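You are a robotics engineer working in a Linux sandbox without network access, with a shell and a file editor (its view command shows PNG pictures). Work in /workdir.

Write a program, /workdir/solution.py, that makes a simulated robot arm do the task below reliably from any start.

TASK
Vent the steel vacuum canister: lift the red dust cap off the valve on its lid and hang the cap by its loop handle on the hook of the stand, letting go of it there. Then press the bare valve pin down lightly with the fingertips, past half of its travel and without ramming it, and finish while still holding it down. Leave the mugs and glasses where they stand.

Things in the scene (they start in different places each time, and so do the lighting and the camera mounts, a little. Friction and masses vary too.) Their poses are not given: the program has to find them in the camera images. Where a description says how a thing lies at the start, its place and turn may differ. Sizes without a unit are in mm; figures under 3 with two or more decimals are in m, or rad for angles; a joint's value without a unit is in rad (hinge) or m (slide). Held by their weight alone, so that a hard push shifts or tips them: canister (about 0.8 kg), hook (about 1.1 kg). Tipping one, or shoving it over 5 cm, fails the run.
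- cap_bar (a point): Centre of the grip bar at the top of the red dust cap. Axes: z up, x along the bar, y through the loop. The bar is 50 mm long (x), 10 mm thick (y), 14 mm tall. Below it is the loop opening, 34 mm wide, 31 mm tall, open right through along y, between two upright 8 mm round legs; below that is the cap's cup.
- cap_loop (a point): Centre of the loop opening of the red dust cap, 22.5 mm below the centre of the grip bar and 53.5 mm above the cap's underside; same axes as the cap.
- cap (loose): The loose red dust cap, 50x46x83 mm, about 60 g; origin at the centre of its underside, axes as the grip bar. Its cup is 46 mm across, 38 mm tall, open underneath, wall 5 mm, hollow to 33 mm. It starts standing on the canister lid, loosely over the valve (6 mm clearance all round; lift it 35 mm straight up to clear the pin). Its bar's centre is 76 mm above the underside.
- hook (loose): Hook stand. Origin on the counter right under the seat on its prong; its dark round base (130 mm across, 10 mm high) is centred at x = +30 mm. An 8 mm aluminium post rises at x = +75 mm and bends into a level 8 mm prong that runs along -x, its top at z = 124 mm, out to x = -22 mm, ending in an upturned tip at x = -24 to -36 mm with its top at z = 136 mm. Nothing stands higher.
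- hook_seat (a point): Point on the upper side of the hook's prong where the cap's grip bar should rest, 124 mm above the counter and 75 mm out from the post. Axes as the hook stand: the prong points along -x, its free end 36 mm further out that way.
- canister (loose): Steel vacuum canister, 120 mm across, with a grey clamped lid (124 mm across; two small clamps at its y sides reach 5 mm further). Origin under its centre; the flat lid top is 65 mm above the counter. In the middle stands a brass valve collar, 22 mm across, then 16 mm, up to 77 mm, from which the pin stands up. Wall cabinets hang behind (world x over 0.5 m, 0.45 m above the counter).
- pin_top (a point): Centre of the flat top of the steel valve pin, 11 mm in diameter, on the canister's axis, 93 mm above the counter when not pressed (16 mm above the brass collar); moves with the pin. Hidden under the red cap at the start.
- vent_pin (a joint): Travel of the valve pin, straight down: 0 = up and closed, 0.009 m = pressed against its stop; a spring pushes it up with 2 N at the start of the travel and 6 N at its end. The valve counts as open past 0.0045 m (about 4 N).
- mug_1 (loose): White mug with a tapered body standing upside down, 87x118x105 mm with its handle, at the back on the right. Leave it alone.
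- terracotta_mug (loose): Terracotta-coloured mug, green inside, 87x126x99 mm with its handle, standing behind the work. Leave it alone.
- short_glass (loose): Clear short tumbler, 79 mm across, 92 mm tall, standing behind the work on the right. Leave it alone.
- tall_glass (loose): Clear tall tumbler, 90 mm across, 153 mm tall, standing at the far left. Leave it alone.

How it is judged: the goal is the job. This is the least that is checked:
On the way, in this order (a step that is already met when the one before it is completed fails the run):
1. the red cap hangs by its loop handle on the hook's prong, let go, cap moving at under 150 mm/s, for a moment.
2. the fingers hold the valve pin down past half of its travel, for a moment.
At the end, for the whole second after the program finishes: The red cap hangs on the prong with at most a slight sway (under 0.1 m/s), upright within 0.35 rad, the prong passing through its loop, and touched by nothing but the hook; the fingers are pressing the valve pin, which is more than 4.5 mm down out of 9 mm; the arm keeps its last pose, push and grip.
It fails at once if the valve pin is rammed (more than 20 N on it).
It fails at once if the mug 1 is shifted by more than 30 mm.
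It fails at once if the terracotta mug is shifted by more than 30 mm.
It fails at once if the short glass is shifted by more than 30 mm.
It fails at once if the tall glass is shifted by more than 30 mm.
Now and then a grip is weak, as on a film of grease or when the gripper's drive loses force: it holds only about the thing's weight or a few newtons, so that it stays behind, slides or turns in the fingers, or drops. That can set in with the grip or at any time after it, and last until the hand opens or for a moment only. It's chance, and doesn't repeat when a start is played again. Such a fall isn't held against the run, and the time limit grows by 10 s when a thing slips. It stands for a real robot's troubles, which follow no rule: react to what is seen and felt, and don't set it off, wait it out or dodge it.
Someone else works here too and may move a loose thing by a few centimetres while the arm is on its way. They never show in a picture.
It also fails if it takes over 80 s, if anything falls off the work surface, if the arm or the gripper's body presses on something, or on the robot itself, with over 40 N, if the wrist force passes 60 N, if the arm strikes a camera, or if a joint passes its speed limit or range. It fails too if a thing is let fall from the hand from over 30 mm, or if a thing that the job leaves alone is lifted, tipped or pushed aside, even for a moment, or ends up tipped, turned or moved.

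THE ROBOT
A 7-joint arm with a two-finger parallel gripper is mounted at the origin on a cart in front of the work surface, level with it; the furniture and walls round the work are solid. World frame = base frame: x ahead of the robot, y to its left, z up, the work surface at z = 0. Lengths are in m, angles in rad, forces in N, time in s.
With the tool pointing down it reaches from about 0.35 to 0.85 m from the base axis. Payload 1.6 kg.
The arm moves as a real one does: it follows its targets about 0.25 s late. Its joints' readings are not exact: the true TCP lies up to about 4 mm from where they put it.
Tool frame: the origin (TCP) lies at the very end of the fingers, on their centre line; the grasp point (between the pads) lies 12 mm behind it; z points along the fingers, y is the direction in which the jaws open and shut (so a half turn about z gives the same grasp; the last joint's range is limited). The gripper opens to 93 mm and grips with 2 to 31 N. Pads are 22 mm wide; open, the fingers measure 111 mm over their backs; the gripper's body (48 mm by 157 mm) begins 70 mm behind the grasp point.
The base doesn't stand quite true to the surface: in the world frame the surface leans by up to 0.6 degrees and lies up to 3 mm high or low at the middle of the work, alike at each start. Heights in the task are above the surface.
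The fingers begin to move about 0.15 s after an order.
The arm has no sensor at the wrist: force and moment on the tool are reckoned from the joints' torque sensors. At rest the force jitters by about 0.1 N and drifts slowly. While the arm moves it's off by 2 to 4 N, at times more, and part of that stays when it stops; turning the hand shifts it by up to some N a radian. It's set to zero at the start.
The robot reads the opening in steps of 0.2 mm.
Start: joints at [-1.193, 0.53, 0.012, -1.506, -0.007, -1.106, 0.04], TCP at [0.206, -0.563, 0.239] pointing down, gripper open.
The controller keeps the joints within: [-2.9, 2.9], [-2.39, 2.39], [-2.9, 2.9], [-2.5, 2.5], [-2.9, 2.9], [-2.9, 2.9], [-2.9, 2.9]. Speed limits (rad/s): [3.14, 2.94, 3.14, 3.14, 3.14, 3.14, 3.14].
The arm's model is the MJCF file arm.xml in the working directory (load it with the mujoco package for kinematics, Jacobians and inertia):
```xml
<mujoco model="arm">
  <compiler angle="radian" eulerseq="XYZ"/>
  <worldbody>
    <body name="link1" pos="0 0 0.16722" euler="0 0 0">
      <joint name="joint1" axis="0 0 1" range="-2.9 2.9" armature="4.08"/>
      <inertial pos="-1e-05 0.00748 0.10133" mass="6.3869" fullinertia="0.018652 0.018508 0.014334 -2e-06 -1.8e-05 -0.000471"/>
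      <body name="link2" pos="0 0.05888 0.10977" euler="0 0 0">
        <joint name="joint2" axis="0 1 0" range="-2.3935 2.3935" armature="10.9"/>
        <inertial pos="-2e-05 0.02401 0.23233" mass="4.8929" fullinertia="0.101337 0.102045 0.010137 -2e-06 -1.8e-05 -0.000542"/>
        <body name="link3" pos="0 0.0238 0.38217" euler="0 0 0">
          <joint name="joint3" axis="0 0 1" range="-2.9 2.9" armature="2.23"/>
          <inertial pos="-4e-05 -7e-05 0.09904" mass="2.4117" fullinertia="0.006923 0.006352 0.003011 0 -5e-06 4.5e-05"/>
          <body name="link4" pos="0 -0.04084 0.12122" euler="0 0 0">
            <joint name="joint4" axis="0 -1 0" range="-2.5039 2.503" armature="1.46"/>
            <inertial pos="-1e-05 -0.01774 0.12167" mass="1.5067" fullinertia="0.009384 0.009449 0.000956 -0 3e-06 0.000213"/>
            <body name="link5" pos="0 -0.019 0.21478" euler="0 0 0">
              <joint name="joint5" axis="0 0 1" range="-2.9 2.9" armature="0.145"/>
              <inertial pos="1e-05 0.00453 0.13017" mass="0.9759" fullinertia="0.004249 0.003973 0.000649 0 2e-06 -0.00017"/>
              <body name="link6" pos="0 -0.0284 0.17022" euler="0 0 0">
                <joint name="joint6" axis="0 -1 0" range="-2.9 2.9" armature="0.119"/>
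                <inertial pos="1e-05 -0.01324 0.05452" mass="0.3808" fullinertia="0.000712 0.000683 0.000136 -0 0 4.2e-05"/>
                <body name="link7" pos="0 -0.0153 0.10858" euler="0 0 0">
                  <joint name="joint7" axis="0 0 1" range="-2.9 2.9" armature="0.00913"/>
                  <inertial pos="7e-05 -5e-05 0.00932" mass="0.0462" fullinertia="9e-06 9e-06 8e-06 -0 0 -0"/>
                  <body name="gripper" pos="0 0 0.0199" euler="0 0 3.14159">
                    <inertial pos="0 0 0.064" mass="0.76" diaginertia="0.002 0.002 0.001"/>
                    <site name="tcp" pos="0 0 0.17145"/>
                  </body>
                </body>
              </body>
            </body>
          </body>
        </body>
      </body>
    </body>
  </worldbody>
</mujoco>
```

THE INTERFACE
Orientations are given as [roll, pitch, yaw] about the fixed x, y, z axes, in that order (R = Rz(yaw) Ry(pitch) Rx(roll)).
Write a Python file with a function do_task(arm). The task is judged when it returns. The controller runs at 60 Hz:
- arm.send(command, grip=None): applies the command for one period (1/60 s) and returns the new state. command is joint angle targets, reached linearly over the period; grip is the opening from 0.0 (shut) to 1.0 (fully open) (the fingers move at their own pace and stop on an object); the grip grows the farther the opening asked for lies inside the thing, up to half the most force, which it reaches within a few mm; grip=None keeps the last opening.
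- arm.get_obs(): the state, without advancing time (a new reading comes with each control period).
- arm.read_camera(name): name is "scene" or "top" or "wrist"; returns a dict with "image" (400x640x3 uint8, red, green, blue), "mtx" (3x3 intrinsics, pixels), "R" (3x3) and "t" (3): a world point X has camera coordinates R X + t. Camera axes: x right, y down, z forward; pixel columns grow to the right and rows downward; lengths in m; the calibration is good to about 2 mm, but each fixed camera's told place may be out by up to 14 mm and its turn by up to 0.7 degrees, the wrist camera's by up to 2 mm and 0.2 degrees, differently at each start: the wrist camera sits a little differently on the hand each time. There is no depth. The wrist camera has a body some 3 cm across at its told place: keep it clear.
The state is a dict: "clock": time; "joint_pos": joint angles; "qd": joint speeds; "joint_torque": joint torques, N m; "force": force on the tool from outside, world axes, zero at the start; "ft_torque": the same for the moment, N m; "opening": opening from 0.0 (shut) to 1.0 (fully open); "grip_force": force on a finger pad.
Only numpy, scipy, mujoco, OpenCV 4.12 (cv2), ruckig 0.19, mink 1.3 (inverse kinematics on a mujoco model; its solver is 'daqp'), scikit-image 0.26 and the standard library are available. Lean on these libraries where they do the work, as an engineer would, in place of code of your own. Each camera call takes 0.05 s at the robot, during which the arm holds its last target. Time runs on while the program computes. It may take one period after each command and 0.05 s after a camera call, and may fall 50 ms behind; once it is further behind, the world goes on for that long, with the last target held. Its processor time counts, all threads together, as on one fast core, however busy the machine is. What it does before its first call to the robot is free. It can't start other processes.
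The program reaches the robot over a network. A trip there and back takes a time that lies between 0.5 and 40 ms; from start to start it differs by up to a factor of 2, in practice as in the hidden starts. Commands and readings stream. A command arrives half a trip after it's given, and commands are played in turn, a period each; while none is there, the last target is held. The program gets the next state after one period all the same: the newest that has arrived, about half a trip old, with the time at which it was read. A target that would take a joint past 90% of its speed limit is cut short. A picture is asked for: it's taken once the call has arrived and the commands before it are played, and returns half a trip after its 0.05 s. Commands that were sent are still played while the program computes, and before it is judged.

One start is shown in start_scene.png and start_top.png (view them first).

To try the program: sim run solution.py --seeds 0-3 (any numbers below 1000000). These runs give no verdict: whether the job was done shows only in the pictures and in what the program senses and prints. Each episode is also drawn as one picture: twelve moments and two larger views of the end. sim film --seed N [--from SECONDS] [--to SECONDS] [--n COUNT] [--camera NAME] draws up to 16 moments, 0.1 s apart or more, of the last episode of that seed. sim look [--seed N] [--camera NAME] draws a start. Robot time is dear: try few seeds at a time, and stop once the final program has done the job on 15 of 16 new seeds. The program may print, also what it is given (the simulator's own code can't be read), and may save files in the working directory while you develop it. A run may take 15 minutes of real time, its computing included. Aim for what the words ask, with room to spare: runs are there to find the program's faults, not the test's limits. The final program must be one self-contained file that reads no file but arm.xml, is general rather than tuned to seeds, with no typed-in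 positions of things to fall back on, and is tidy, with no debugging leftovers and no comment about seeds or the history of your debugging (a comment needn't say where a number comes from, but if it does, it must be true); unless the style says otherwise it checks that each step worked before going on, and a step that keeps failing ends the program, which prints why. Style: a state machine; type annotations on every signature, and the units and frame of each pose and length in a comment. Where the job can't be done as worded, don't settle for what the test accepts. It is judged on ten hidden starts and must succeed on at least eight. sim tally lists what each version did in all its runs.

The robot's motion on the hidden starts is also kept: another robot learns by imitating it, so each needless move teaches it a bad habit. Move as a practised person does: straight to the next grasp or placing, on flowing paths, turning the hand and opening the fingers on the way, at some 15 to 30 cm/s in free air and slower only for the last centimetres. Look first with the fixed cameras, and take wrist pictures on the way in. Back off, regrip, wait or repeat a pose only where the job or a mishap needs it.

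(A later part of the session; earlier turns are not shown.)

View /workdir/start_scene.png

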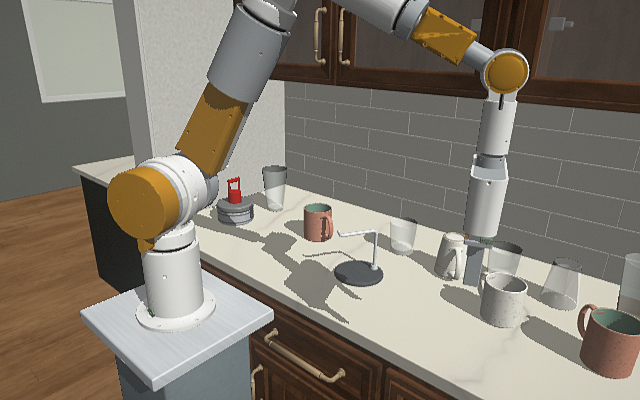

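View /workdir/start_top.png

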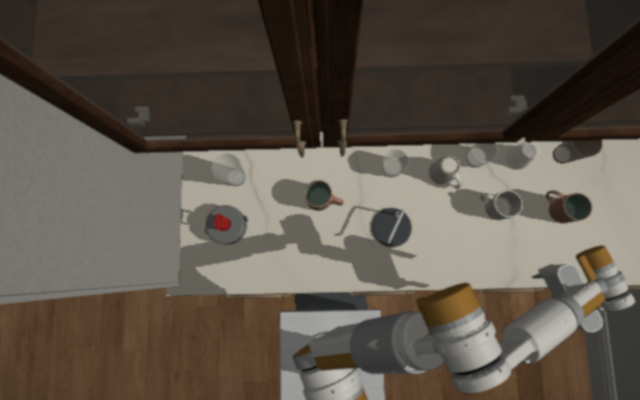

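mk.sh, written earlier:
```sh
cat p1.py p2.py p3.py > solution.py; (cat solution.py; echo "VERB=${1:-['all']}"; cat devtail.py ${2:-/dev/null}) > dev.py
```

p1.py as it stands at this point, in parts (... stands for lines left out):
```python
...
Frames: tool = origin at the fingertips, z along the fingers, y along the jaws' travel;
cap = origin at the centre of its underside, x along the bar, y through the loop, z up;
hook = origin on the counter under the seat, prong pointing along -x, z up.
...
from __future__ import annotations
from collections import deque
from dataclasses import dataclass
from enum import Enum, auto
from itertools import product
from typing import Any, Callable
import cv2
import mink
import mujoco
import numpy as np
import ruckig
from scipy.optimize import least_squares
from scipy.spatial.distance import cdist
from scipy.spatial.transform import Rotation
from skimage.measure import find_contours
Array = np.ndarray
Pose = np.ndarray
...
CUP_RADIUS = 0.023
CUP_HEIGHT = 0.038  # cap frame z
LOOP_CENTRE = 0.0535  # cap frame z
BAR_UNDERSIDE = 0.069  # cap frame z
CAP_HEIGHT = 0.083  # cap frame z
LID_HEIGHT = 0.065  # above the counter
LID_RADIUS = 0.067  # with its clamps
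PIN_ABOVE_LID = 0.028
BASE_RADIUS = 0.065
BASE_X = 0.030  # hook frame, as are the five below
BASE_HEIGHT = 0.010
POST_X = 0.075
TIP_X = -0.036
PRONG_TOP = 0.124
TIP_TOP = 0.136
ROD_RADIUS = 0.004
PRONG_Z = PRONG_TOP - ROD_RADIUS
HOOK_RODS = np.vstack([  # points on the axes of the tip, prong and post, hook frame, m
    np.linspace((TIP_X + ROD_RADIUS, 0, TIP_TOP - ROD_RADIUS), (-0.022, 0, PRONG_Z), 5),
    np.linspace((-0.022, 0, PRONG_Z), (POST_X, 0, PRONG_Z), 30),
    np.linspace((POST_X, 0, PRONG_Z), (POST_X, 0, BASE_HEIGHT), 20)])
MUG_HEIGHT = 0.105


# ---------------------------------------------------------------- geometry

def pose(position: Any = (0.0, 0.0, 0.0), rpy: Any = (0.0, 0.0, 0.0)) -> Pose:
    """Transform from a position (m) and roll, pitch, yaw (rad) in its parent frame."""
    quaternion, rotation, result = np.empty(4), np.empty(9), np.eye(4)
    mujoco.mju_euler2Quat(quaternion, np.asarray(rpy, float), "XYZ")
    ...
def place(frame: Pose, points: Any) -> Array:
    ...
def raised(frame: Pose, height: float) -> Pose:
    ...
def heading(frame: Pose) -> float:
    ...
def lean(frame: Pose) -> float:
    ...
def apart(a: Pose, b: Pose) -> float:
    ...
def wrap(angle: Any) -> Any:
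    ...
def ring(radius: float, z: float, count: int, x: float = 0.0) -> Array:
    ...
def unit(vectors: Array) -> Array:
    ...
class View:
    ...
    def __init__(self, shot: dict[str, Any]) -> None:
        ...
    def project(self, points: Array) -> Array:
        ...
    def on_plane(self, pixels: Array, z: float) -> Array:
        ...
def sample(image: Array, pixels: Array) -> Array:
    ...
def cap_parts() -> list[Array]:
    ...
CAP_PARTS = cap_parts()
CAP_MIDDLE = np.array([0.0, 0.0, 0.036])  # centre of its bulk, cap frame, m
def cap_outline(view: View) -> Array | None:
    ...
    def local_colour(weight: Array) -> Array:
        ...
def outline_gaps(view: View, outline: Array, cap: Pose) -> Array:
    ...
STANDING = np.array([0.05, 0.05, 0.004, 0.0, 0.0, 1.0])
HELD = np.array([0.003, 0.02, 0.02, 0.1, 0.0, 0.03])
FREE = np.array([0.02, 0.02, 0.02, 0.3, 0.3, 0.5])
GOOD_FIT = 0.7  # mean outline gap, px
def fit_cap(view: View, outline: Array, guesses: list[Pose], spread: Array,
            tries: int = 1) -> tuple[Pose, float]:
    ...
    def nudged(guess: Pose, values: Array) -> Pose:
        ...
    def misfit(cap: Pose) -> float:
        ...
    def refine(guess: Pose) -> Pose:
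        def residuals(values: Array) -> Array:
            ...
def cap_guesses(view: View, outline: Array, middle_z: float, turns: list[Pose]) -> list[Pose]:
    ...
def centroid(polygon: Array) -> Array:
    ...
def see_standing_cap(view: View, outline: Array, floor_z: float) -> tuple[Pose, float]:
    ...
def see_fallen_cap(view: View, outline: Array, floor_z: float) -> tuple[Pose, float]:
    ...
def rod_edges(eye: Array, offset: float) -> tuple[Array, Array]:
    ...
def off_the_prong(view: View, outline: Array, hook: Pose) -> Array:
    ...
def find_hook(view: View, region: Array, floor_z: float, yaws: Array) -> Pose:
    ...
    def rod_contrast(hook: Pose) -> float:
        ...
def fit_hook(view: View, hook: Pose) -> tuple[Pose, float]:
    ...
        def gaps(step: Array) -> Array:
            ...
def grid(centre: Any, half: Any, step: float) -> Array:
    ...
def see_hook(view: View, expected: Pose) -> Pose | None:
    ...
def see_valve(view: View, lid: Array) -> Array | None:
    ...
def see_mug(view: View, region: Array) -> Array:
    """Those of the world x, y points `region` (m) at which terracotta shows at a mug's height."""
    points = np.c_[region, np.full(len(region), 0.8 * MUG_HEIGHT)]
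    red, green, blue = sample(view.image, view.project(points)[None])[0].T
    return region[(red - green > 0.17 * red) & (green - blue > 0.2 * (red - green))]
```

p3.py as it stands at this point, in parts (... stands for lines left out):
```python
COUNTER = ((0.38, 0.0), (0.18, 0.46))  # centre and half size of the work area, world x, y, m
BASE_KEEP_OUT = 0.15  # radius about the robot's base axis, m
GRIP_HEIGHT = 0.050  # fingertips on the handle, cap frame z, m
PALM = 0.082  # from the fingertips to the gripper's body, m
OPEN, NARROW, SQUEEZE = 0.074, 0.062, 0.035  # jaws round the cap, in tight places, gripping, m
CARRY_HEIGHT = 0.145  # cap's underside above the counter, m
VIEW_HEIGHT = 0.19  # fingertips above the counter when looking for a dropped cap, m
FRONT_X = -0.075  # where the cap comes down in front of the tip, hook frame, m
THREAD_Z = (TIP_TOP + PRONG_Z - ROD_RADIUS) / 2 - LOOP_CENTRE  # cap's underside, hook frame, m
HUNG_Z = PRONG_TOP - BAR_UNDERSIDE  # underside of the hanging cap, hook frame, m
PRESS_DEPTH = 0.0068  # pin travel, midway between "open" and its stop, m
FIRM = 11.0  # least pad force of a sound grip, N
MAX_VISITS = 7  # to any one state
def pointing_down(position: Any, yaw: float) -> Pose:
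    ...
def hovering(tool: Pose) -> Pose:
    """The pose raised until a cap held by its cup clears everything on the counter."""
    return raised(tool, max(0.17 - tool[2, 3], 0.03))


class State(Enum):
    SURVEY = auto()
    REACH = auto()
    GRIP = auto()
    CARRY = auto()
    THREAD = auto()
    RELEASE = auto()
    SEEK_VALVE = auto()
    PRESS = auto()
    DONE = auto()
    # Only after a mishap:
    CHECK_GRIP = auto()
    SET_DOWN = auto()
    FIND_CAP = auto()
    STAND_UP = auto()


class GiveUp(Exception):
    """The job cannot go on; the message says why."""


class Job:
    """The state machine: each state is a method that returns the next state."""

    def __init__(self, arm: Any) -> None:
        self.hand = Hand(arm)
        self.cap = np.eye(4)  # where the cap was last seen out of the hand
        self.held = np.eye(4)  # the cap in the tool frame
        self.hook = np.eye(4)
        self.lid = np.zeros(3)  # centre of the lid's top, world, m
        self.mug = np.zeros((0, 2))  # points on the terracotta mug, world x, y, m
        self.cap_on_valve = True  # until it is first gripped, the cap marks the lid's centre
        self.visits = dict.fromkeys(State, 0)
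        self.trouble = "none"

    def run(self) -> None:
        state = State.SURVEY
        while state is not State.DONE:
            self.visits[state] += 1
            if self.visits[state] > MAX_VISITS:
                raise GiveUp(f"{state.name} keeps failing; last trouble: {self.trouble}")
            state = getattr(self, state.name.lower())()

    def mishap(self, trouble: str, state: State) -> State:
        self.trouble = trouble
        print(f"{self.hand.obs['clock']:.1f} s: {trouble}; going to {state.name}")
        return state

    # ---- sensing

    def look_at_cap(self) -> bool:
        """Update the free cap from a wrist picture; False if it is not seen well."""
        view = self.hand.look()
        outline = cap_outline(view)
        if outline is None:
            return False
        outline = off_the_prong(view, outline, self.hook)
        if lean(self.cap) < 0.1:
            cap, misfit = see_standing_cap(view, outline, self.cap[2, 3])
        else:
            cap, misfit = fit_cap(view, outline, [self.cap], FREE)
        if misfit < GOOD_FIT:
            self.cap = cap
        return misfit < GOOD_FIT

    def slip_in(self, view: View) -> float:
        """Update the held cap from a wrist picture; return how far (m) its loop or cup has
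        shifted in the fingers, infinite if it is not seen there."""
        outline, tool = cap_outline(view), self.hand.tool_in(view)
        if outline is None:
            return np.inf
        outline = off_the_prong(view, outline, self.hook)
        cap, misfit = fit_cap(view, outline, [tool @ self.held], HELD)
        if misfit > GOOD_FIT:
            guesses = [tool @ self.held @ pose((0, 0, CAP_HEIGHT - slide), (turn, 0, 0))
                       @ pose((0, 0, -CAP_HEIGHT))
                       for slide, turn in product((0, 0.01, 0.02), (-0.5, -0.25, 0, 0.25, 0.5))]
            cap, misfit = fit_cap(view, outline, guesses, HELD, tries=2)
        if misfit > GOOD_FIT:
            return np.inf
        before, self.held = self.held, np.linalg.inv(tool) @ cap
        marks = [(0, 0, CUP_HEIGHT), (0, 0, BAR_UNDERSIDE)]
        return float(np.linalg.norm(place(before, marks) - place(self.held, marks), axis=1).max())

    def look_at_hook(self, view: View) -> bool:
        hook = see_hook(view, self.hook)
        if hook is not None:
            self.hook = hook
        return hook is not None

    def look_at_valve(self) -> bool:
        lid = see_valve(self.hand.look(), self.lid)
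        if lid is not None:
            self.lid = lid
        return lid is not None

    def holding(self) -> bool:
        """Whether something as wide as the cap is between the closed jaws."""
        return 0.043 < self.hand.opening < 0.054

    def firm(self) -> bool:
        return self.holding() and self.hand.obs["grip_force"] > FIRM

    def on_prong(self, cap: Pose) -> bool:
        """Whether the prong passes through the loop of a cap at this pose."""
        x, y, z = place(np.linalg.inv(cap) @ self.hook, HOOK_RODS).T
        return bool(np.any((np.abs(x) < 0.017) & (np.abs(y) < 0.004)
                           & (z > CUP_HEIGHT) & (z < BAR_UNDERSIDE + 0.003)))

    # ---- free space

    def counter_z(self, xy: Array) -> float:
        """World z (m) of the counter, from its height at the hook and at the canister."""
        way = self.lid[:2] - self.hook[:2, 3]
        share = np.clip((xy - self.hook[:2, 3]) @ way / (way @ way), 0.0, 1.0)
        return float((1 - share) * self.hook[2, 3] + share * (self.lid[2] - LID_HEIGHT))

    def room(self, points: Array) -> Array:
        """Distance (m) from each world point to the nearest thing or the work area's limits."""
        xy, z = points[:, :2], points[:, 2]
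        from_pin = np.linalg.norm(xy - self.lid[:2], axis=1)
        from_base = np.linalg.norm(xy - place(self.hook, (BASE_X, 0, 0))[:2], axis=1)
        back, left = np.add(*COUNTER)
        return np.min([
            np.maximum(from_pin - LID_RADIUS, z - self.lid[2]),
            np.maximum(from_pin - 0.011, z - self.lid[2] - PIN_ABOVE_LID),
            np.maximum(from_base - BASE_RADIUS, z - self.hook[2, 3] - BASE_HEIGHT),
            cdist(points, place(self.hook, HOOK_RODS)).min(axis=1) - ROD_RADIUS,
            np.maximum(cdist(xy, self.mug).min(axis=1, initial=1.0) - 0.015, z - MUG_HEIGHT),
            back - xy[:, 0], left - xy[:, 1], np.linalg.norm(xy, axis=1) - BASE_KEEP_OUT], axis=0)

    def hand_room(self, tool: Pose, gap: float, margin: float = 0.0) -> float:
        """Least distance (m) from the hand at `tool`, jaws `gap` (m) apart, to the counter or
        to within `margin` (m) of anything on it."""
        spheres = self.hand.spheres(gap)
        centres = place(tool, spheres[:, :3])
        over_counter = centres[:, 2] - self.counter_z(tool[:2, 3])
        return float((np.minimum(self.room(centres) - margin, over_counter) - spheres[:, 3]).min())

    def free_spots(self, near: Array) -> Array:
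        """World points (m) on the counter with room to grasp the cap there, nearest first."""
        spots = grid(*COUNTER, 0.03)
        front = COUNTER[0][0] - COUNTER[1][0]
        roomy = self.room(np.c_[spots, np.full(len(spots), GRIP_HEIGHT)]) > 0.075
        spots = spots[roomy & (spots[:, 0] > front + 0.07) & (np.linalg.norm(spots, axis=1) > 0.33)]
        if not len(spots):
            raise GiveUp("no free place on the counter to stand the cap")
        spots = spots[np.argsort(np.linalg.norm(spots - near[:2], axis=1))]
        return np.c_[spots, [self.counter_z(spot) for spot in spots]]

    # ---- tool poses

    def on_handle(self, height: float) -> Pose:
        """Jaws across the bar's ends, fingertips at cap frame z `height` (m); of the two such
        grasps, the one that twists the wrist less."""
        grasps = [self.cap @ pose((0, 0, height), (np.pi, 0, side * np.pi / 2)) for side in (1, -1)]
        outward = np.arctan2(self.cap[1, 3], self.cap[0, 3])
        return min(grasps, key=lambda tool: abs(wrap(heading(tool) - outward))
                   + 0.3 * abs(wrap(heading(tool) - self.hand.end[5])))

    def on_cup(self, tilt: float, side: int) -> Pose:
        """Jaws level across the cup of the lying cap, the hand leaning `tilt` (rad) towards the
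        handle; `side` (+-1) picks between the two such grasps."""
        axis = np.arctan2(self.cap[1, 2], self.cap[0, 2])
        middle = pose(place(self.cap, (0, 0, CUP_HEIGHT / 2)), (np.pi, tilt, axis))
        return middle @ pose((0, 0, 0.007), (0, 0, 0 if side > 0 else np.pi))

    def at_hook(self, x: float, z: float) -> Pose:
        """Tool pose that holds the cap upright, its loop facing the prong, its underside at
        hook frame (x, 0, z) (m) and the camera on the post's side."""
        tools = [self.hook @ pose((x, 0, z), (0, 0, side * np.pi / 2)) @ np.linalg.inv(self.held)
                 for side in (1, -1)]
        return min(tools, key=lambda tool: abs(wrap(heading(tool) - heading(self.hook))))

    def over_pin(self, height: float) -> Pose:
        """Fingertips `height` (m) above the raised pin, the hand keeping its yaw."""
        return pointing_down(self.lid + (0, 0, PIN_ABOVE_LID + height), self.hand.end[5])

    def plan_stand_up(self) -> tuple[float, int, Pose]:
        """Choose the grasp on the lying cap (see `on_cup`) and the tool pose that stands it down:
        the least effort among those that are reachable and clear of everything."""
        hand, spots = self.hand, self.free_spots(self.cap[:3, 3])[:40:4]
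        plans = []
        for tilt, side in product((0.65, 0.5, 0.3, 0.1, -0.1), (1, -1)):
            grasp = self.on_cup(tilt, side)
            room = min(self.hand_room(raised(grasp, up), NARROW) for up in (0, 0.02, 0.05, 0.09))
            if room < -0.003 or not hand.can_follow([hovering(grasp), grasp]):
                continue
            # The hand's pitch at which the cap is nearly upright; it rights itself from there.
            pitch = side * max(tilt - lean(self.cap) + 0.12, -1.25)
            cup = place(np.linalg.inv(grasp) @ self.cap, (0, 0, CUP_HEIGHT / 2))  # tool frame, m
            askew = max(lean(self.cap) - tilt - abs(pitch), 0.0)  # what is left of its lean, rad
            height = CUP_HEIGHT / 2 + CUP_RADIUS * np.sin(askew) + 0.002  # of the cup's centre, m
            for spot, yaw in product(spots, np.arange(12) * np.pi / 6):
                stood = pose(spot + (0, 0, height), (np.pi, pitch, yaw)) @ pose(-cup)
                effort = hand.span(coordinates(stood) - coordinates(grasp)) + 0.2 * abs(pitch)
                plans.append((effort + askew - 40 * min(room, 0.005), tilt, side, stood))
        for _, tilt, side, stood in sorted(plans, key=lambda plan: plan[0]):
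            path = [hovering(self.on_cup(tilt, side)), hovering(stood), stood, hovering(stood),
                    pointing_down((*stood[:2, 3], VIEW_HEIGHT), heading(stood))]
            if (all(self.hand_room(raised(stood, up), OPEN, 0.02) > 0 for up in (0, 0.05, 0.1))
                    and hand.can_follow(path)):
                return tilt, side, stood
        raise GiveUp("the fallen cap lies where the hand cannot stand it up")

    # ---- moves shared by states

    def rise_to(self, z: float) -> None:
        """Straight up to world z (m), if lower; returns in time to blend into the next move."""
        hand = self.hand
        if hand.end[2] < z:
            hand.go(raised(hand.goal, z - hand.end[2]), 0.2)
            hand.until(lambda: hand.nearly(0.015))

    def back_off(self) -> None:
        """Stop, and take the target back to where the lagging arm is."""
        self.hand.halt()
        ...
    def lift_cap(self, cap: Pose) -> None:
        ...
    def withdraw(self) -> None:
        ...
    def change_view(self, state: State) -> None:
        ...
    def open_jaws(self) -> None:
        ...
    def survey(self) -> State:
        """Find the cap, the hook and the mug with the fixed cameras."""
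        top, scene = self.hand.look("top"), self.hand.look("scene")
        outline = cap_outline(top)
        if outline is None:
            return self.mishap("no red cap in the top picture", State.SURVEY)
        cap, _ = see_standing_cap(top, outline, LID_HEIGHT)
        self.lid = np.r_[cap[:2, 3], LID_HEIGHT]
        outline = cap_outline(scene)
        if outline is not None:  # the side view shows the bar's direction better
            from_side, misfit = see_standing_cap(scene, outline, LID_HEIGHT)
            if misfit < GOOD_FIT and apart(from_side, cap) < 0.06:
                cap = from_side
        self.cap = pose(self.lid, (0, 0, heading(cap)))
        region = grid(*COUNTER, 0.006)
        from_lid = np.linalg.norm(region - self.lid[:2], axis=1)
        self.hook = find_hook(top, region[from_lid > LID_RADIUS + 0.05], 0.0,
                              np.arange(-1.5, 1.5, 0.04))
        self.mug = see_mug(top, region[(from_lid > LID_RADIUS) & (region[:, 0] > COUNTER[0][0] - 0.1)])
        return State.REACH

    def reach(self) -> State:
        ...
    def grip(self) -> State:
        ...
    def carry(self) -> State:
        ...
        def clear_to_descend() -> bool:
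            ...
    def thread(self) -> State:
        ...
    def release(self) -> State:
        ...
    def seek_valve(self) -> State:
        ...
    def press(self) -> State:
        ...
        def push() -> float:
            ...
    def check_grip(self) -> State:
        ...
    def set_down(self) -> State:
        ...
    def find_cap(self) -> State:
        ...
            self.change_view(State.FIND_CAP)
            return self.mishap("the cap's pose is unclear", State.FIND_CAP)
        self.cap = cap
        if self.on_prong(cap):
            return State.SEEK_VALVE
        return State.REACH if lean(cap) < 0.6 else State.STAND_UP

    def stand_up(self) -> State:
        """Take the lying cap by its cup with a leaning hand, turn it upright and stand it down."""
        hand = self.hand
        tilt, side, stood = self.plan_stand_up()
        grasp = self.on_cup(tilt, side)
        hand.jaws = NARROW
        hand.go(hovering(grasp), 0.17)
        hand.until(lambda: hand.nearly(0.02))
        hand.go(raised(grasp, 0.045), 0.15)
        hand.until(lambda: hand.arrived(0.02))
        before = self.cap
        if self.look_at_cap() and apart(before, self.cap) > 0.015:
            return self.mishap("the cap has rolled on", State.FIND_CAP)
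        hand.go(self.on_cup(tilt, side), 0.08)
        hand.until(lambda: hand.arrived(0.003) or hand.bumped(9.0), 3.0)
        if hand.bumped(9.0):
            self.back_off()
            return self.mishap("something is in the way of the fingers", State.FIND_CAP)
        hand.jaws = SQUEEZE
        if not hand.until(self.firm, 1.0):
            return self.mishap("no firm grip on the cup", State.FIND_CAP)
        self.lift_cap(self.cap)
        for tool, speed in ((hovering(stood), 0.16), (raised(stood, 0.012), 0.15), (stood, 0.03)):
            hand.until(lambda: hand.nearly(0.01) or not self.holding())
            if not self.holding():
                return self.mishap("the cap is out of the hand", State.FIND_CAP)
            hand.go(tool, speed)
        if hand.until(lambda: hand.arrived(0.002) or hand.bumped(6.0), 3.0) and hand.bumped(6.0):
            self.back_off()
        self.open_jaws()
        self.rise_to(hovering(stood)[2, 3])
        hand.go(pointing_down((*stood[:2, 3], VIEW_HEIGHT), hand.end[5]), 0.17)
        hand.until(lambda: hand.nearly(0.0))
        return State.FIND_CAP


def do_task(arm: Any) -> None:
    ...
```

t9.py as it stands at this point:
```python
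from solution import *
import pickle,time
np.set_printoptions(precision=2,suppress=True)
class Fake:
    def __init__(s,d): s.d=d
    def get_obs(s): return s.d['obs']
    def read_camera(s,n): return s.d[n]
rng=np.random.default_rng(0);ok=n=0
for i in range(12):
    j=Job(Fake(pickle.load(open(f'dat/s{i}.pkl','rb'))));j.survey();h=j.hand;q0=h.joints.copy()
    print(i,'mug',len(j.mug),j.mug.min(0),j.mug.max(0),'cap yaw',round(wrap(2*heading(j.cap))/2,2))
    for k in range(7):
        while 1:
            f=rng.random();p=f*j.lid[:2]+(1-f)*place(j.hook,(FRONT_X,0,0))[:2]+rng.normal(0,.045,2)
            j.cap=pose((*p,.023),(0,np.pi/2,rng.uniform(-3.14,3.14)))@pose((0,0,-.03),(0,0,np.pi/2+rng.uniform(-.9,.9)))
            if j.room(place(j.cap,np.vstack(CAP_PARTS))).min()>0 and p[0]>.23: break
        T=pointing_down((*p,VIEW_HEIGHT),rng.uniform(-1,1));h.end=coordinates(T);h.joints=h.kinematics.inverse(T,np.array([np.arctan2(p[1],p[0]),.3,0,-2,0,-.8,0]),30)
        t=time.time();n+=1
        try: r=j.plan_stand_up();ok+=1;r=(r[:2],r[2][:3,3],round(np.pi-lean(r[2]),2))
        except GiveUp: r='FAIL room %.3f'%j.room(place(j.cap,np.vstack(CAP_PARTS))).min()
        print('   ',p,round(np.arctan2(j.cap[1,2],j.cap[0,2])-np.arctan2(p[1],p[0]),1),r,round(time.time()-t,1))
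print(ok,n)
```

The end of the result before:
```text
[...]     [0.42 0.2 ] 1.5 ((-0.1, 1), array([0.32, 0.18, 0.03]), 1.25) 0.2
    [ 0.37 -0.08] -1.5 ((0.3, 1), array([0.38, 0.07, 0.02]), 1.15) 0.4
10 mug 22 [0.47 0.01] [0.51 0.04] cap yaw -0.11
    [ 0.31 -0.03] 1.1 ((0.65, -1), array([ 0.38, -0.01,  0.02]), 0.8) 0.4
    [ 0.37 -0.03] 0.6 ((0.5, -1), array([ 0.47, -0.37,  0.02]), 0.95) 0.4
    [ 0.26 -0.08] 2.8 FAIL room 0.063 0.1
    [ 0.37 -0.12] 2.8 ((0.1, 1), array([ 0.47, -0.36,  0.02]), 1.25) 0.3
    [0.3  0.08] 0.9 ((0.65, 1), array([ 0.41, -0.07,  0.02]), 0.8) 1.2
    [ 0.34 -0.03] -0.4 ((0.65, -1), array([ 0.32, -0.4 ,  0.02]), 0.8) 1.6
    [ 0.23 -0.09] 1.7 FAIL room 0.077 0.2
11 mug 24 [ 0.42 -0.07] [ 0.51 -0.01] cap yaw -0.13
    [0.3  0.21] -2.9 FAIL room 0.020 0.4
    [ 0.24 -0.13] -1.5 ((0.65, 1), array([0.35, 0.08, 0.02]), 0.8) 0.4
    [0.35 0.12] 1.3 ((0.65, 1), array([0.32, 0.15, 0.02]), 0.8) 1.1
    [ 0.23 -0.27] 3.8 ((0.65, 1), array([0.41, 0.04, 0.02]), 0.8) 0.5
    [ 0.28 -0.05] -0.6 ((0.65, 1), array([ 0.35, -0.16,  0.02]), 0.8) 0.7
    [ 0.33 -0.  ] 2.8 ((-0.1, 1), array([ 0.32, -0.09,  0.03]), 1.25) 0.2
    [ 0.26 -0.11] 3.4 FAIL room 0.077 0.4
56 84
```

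```bash
cd /workdir; python - <<'E'
def rep(s,a,b):
    assert s.count(a)==1,(s.count(a),a);return s.replace(a,b)
s=open('p1.py').read()
s=rep(s,'''at which terracotta shows at a mug's height."""''','''at which the terracotta mug shows."""''')
s=rep(s,'''    return region[(red - green > 0.17 * red) & (green - blue > 0.2 * (red - green))]''','''    outside = (red - green > 0.17 * red) & (green - blue > 0.2 * (red - green))
    inside = green - red > 0.13 * green
    return region[outside | inside]''')
s=rep(s,"MUG_HEIGHT = 0.105\n","MUG_HEIGHT = 0.105\nGLASS_HEIGHT = 0.155\n")
open('p1.py','w').write(s)
s=open('p3.py').read()
s=rep(s,'''        self.mug = see_mug(top, region[(from_lid > LID_RADIUS) & (region[:, 0] > COUNTER[0][0] - 0.1)])''','''        from_base = np.linalg.norm(region - place(self.hook, (BASE_X, 0, 0))[:2], axis=1)
        self.mug = see_mug(top, region[(np.minimum(from_lid, from_base) > LID_RADIUS + 0.025)
                                       & (region[:, 0] > COUNTER[0][0])])''')
s=rep(s,'''        back, left = np.add(*COUNTER)
''','''        back, side = np.add(*COUNTER)
        from_crockery = np.minimum(back - 0.04 - xy[:, 0], side + xy[:, 1])  # behind and right
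''')
s=rep(s,'''            back - xy[:, 0], left - xy[:, 1], np''','''            np.maximum(from_crockery, z - GLASS_HEIGHT),
            back - xy[:, 0], side - xy[:, 1], np''')
a=s.index("    def plan_stand_up");b=s.index("    # ---- moves shared")
s=s[:a]+'''    def plan_stand_up(self) -> tuple[float, int, Pose]:
        """Choose a grasp on the lying cap (see `on_cup`) and the tool pose that puts it down:
        standing if the arm can manage that, else lying in the open where it can at the next try."""
        hand, spots = self.hand, self.free_spots(self.cap[:3, 3])[:36:4]
        plans = []
        for tilt, side in product((0.65, 0.5, 0.3, 0.0, -0.3, -0.6), (1, -1)):
            grasp = self.on_cup(tilt, side)
            room = min(self.hand_room(raised(grasp, up), NARROW) for up in (0, 0.02, 0.05, 0.09))
            if room < -0.003 or not hand.can_follow([hovering(grasp), grasp]):
                continue
            cup = place(np.linalg.inv(grasp) @ self.cap, (0, 0, CUP_HEIGHT / 2))  # tool frame, m
            start, risk = coordinates(grasp), 300 * max(0.003 - room, 0.0)
            upright = tilt - lean(self.cap) + 0.15  # the hand's lean; the cap rights itself from it
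            for spot, yaw in product(spots, np.arange(12) * np.pi / 6):
                if upright > -1.25:
                    stood = pose(spot + (0, 0, CUP_HEIGHT / 2 + 0.005), (np.pi, side * upright, yaw))
                    stood = stood @ pose(-cup)
                    effort = hand.span(coordinates(stood) - start) - 0.2 * upright
                    plans.append((risk + effort, tilt, side, stood))
                if abs(np.cos(yaw - np.arctan2(spot[1], spot[0]))) < 0.4:  # across the arm's line
                    laid = pose(spot + (0, 0, CUP_RADIUS + 0.003), (np.pi, side * tilt, yaw))
                    laid = laid @ pose(-cup)
                    behind = place(laid @ np.linalg.inv(grasp) @ self.cap, [(0, 0, 0.12)])
                    effort = hand.span(coordinates(laid) - start) + 2 - 3 * self.room(behind)[0]
                    plans.append((risk + effort, tilt, side, laid))
        for _, tilt, side, end in sorted(plans, key=lambda plan: plan[0]):
            path = [hovering(self.on_cup(tilt, side)), hovering(end), end, hovering(end),
                    pointing_down((*end[:2, 3], VIEW_HEIGHT), heading(end))]
            if (all(self.hand_room(raised(end, up), OPEN, 0.02) > 0 for up in (0, 0.05, 0.1))
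                    and hand.can_follow(path)):
                return tilt, side, end
        raise GiveUp("the fallen cap lies where the hand cannot pick it up")

'''+s[b:]
a=s.index("    def stand_up");s=s[:a]+s[a:].replace("stood","end")
open('p3.py','w').write(s)
s=open('t9.py').read()
s=rep(s,"try: r=j.plan_stand_up();ok+=1;r=(r[:2],r[2][:3,3],round(np.pi-lean(r[2]),2))",'''try:
            c0=j.cap;out=[]
            for _ in range(3):
                r=j.plan_stand_up();j.cap=r[2]@np.linalg.inv(j.on_cup(*r[:2]))@j.cap;out.append((r[:2],r[2][:2,3].round(2).tolist(),round(lean(j.cap),2)))
                if lean(j.cap)<.5: ok+=1;break
                p2=j.cap[:2,3];T=pointing_down((*p2,VIEW_HEIGHT),heading(r[2]));h.end=coordinates(T);h.joints=h.kinematics.inverse(T,np.array([np.arctan2(p2[1],p2[0]),.3,0,-2,0,-.8,np.arctan2(p2[1],p2[0])-h.end[5]]),30)
            r=out;j.cap=c0''')
s=rep(s,"r='FAIL room","r=str(out)+'FAIL room")
open('t9.py','w').write(s)
E
sh mk.sh;OMP_NUM_THREADS=1 python t9.py | grep -e mug -e FAIL -e '), ((' -e '^[0-9]'
```

```text
0 mug 124 [ 0.45 -0.02] [0.52 0.09] cap yaw -0.07
    [0.38 0.05] -3.2 [((0.0, -1), [0.29, 0.2], 1.57), ((0.65, 1), [0.35, -0.01], 0.15)] 0.6
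    [0.4  0.04] 3.0 [((0.0, 1), [0.29, 0.26], 1.57), ((0.65, 1), [0.38, -0.07], 0.15)] 0.6
    [0.34 0.09] -2.7 [((-0.3, -1), [0.29, 0.23], 1.57), ((0.65, 1), [0.38, -0.07], 0.15)] 1.2
1 mug 128 [ 0.45 -0.06] [0.56 0.  ] cap yaw 0.6
    [0.35 0.03] 2.1 [((0.0, -1), [0.35, 0.05], 1.57), ((0.65, 1), [0.32, 0.11], 0.15)] 0.5
    [ 0.36 -0.04] 2.4 [((0.0, -1), [0.35, 0.05], 1.57), ((0.65, 1), [0.32, 0.11], 0.15)] 0.4
    [0.36 0.19] -0.4 [((0.3, 1), [0.32, 0.17], 1.57), ((0.65, 1), [0.35, 0.14], 0.15)] 1.3
    [0.41 0.04] 0.0 [((0.0, 1), [0.29, 0.17], 1.57), ((0.65, 1), [0.35, 0.14], 0.15)] 0.5
2 mug 135 [ 0.48 -0.08] [0.56 0.01] cap yaw -0.09
    [0.37 0.06] 2.9 [((0.0, -1), [0.35, 0.05], 1.57), ((0.65, 1), [0.35, 0.02], 0.15)] 0.4
    [0.35 0.  ] -2.6 [((0.5, 1), [0.32, 0.11], 1.57), ((0.65, 1), [0.35, -0.01], 0.15)] 1.1
    [0.46 0.11] -2.2 []FAIL room 0.027 0.0
3 mug 127 [ 0.47 -0.04] [0.55 0.06] cap yaw -0.07
    [0.37 0.08] -2.6 [((0.0, -1), [0.32, 0.11], 1.57), ((0.65, 1), [0.32, 0.14], 0.15)] 1.6
    [ 0.4  -0.09] 1.5 [((0.3, 1), [0.35, -0.04], 1.57), ((0.65, 1), [0.35, -0.01], 0.15)] 0.8
    [0.39 0.11] -2.8 [((0.0, -1), [0.29, 0.23], 1.57), ((0.65, 1), [0.35, 0.17], 0.15)] 0.5
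    [0.38 0.08] 0.3 [((0.0, 1), [0.32, -0.1], 1.57), ((0.0, 1), [0.32, -0.1], 1.57), ((0.0, 1), [0.32, -0.1], 1.57)] 0.8
    [ 0.38 -0.03] 0.6 [((0.3, -1), [0.29, 0.2], 1.57), ((0.65, 1), [0.35, 0.14], 0.15)] 1.0
    [0.43 0.13] -1.2 [((0.0, -1), [0.35, 0.08], 1.57), ((0.65, 1), [0.35, 0.11], 0.15)] 0.5
4 mug 125 [ 0.47 -0.  ] [0.55 0.09] cap yaw -0.37
    [ 0.3 -0. ] -3.1 [((-0.3, -1), [0.35, -0.01], 1.57), ((0.65, 1), [0.32, -0.13], 0.15)] 0.5
    [ 0.33 -0.15] 2.9 [((0.0, 1), [0.32, -0.13], 1.57), ((-0.6, 1), [0.35, -0.13], 1.57), ((0.5, 1), [0.32, -0.13], 0.15)] 0.8
5 mug 113 [ 0.49 -0.04] [0.56 0.06] cap yaw -0.19
    [ 0.29 -0.01] 2.8 [((-0.3, 1), [0.29, 0.26], 1.57), ((0.65, 1), [0.35, -0.01], 0.15)] 0.5
    [0.26 0.07] 1.8 [((-0.3, 1), [0.29, 0.29], 1.57), ((0.65, 1), [0.29, 0.38], 0.15)] 0.6
    [ 0.4  -0.33] 1.2 []FAIL room 0.001 0.0
    [ 0.24 -0.11] 1.6 [((-0.3, 1), [0.32, -0.13], 1.57), ((0.0, 1), [0.32, -0.13], 1.57), ((0.0, 1), [0.32, -0.13], 1.57)] 0.6
6 mug 15 [ 0.53 -0.01] [0.56 0.01] cap yaw -0.69
    [ 0.4  -0.02] 2.5 [((0.0, -1), [0.35, 0.05], 1.57), ((0.65, 1), [0.35, 0.02], 0.15)] 0.5
    [0.4  0.08] 2.9 [((0.0, -1), [0.35, 0.05], 1.57), ((0.65, 1), [0.35, 0.02], 0.15)] 0.4
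    [ 0.36 -0.23] -0.9 [((0.0, 1), [0.32, -0.1], 1.57), ((0.65, 1), [0.32, -0.1], 0.15)] 0.5
7 mug 116 [ 0.48 -0.04] [0.56 0.04] cap yaw -0.71
    [0.24 0.19] -2.6 [((0.0, 1), [0.32, 0.11], 1.57), ((0.65, 1), [0.32, 0.14], 0.15)] 0.5
    [ 0.42 -0.13] -0.0 [((0.0, -1), [0.29, -0.22], 1.57), ((0.65, 1), [0.29, -0.22], 0.15)] 0.6
8 mug 121 [ 0.47 -0.03] [0.55 0.07] cap yaw 0.31
    [ 0.38 -0.13] 2.3 [((0.0, 1), [0.35, -0.1], 1.57), ((0.65, 1), [0.32, -0.16], 0.15)] 0.9
    [0.42 0.09] 0.3 []FAIL room 0.024 0.0
    [0.33 0.04] 2.4 [((0.0, -1), [0.32, -0.13], 1.57), ((0.0, 1), [0.32, -0.1], 1.57), ((0.0, 1), [0.32, -0.13], 1.57)] 0.5
9 mug 78 [0.51 0.01] [0.56 0.12] cap yaw -0.43
    [ 0.32 -0.1 ] 2.9 [((0.0, -1), [0.32, 0.11], 1.57), ((0.65, 1), [0.32, 0.11], 0.15)] 0.5
    [0.46 0.06] 1.5 []FAIL room 0.020 0.0
    [0.39 0.13] -0.5 [((0.0, 1), [0.29, 0.17], 1.57), ((0.65, 1), [0.35, 0.17], 0.15)] 0.6
    [ 0.38 -0.11] -2.8 [((0.0, -1), [0.35, -0.04], 1.57), ((0.65, 1), [0.35, -0.01], 0.15)] 1.1
10 mug 74 [0.47 0.01] [0.55 0.07] cap yaw -0.11
    [ 0.35 -0.09] -2.5 [((-0.3, -1), [0.38, 0.05], 1.57), ((-0.3, 1), [0.38, 0.05], 1.57), ((-0.3, 1), [0.38, 0.05], 1.57)] 1.2
    [ 0.28 -0.15] 3.5 [((0.0, -1), [0.32, -0.1], 1.57), ((0.65, 1), [0.32, -0.1], 0.15)] 0.5
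    [ 0.37 -0.09] 3.1 [((0.0, -1), [0.41, -0.13], 1.57), ((0.65, 1), [0.35, -0.07], 0.15)] 0.5
    [ 0.32 -0.1 ] 2.5 [((-0.3, 1), [0.35, -0.1], 1.57), ((0.65, 1), [0.38, -0.07], 0.15)] 0.5
11 mug 122 [ 0.42 -0.09] [ 0.51 -0.01] cap yaw -0.13
    [0.26 0.12] -3.3 [((-0.3, 1), [0.38, 0.08], 1.57), ((0.65, 1), [0.32, 0.11], 0.15)] 0.5
    [ 0.35 -0.01] -1.8 [((-0.3, 1), [0.32, 0.17], 1.57), ((0.65, 1), [0.32, 0.11], 0.15)] 0.5
    [ 0.25 -0.14] 3.3 [((-0.3, 1), [0.29, -0.16], 1.57), ((0.65, 1), [0.38, 0.08], 0.15)] 0.5
76 84
```

```bash
cd /workdir; python - <<'E'
def rep(s,a,b):
    assert s.count(a)==1,(s.count(a),a);return s.replace(a,b)
s=open('p3.py').read()
s=rep(s,'''                if abs(np.cos(yaw - np.arctan2(spot[1], spot[0]))) < 0.4:  # across the arm's line
''','''                # Laid with its handle across the arm's line and a little outward, it is easiest.
                if 0.0 < side * np.cos(yaw - np.arctan2(spot[1], spot[0])) < 0.5:
''')
s=rep(s,'''                    behind = place(laid @ np.linalg.inv(grasp) @ self.cap, [(0, 0, 0.12)])
                    effort = hand.span(coordinates(laid) - start) + 2 - 3 * self.room(behind)[0]
                    plans.append((risk + effort, tilt, side, laid))''','''                    beyond = place(laid @ np.linalg.inv(grasp) @ self.cap, [(0, 0, 0.12)])
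                    cramped = 30 * max(0.09 - self.room(beyond)[0], 0.0)
                    effort = hand.span(coordinates(laid) - start) + 1.5  # a second pick-up follows
                    plans.append((risk + cramped + effort, tilt, side, laid))''')
open('p3.py','w').write(s)
E
sh mk.sh "['release','press']";OMP_NUM_THREADS=1 python t9.py | grep -e FAIL -e '), ((.*), ((' -e '^[0-9]* 84'; sim run dev.py --seeds 6-11 | cut -c1-260
```

```text
    [0.46 0.11] -2.2 []FAIL room 0.027 0.0
    [0.26 0.07] 1.8 [((-0.3, 1), [0.29, 0.29], 1.57), ((0.3, 1), [0.29, 0.26], 1.57), ((0.5, -1), [0.35, -0.0], 0.15)] 0.9
    [ 0.4  -0.33] 1.2 []FAIL room 0.001 0.0
    [0.42 0.09] 0.3 []FAIL room 0.024 0.1
    [0.46 0.06] 1.5 []FAIL room 0.020 0.0
    [ 0.37 -0.09] 3.1 [((0.0, -1), [0.38, -0.01], 1.57), ((0.0, 1), [0.35, 0.05], 1.57), ((0.5, 1), [0.35, -0.08], 0.15)] 0.6
80 84
seed 6: ran (16.77 s, 0.12 s of it while the program computed)
  peaks (forces smoothed over 0.04 s; joint_speed as a share of its limit): {'wrist_N': 4.87, 'joint_speed': 0.27}
  printed:
    id 57ad95
    10.59 release end tool [ 428.  -246.6  128. ] cap [ 428.9 -248.2   61.5] 1.364/0.001 held [-0.5  1.  50.5] -1.570/3.132 hook [ 429.8 -247.6    3.4] -0.212/0.000 lid [417.1 342.4  65.5] pad 0.0
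    15.46 press end tool [416.2 342.4  86.4] cap [ 428.9 -248.2   61.5] 1.364/0.001 held [-0.5  1.  50.5] -1.570/3.132 hook [ 429.8 -247.6    3.4] -0.212/0.000 lid [416.2 342.4  65.5] pad 2.3
seed 7: ran (15.5 s, 0.15 s of it while the program computed)
  peaks (forces smoothed over 0.04 s; joint_speed as a share of its limit): {'wrist_N': 5.81, 'joint_speed': 0.44}
  printed:
    id 540cc1
    9.07 release end tool [291.6 351.6 123.6] cap [292.2 352.4  56.8] -1.187/0.000 held [ 0.4  0.4 52.1] 1.574/3.133 hook [294.2 353.6  -0.6] 0.379/0.000 lid [ 440.2 -278.8   69.6] pad 0.0
    14.18 press end tool [ 440.2 -279.1   90.4] cap [292.2 352.4  56.8] -1.187/0.000 held [ 0.4  0.4 52.1] 1.574/3.133 hook [294.2 353.6  -0.6] 0.379/0.000 lid [ 440.1 -279.1   69.6] pad 2.3
seed 8: ran (19.35 s, 0.31 s of it while the program computed)
  peaks (forces smoothed over 0.04 s; joint_speed as a share of its limit): {'wrist_N': 5.85, 'joint_speed': 0.49}; upsets: ['hook was moved 16 mm at 10.9 s']
  printed:
    id a2c3ae
    11.0 s: the hook has moved; going to THREAD
    13.51 release end tool [ 440.7 -174.   125.6] cap [ 441.5 -174.4   60.1] -1.732/0.001 held [-0.3 -0.2 50.9] 1.580/3.138 hook [ 442.3 -173.5    1.8] -0.163/0.000 lid [382.9 333.7  65. ] pad 0.0
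    18.03 press end tool [382.6 334.6  86.7] cap [ 441.5 -174.4   60.1] -1.732/0.001 held [-0.3 -0.2 50.9] 1.580/3.138 hook [ 442.3 -173.5    1.8] -0.163/0.000 lid [382.5 334.7  65. ] pad 2.3
seed 9: ran (21.3 s, 2.18 s of it while the program computed)
  peaks (forces smoothed over 0.04 s; joint_speed as a share of its limit): {'wrist_N': 0.72, 'joint_speed': 0.5}
  printed:
    id d446b5
    2.2 s: the cap is not where it was; going to FIND_CAP
    5.0 s: the cap's pose is unclear; going to FIND_CAP
    7.0 s: the cap is not where it was; going to FIND_CAP
    8.2 s: the cap's pose is unclear; going to FIND_CAP
    12.0 s: the cap's pose is unclear; going to FIND_CAP
    14.5 s: the cap has moved; going to REACH
    15.1 s: the cap is not where it was; going to FIND_CAP
    17.9 s: the cap has moved; going to REACH
    18.1 s: the cap has moved; going to REACH
    18.6 s: the cap is not where it was; going to FIND_CAP
    20.0 s: the cap's pose is unclear; going to FIND_CAP
    Giving up: FIND_CAP keeps failing; last trouble: the cap's pose is unclear
seed 10: ran (17.73 s, 0.14 s of it while the program computed)
  peaks (forces smoothed over 0.04 s; joint_speed as a share of its limit): {'wrist_N': 7.45, 'joint_speed': 0.28}
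  printed:
    id 13606a
    4.9 s: the cap does not follow the hand; going to CHECK_GRIP
    5.5 s: the grip is weak; going to SET_DOWN
    12.17 release end tool [ 322.1 -278.3  125.7] cap [ 322.4 -278.5   60.1] 1.971/0.001 held [-0.1 -0.7 50.3] -1.568/3.141 hook [ 323.  -277.6    2.1] 0.405/0.000 lid [376.2 190.1  64.4] pad 0.0
    16.43 press end tool [375.8 191.9  87.4] cap [ 322.4 -278.5   60.1] 1.971/0.001 held [-0.1 -0.7 50.3] -1.568/3.141 hook [ 323.  -277.6    2.1] 0.405/0.000 lid [375.7 192.   64.4] pad 2.3
seed 11: ran (18.09 s, 0.4 s of it while the program computed)
  peaks (forces smoothed over 0.04 s; joint_speed as a share of its limit): {'wrist_N': 6.73, 'joint_speed': 0.34}
  printed:
    id 7a0ea9
    8.7 s: the hook is not in sight; going to CARRY
    11.96 release end tool [ 341.1 -318.8  125.5] cap [ 341.7 -320.7   60.6] 1.118/0.002 held [-0.1  1.1 48.9] -1.565/3.135 hook [ 342.8 -320.1    2.4] -0.453/0.000 lid [308.  336.6  62.6] pad 0.0
    16.78 press end tool [304.6 338.4  87. ] cap [ 341.7 -320.7   60.6] 1.118/0.002 held [-0.1  1.1 48.9] -1.565/3.135 hook [ 342.8 -320.1    2.4] -0.453/0.000 lid [304.6 338.4  62.6] pad 2.3
seed 6 drawn, picture: /workdir/pics/film_33_6.png
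seed 7 drawn, picture: /workdir/pics/film_33_7.png
seed 8 drawn, picture: /workdir/pics/film_33_8.png
seed 9 drawn, picture: /workdir/pics/film_33_9.png
seed 10 drawn, picture: /workdir/pics/film_33_10.png
seed 11 drawn, picture: /workdir/pics/film_33_11.png
6 run
```

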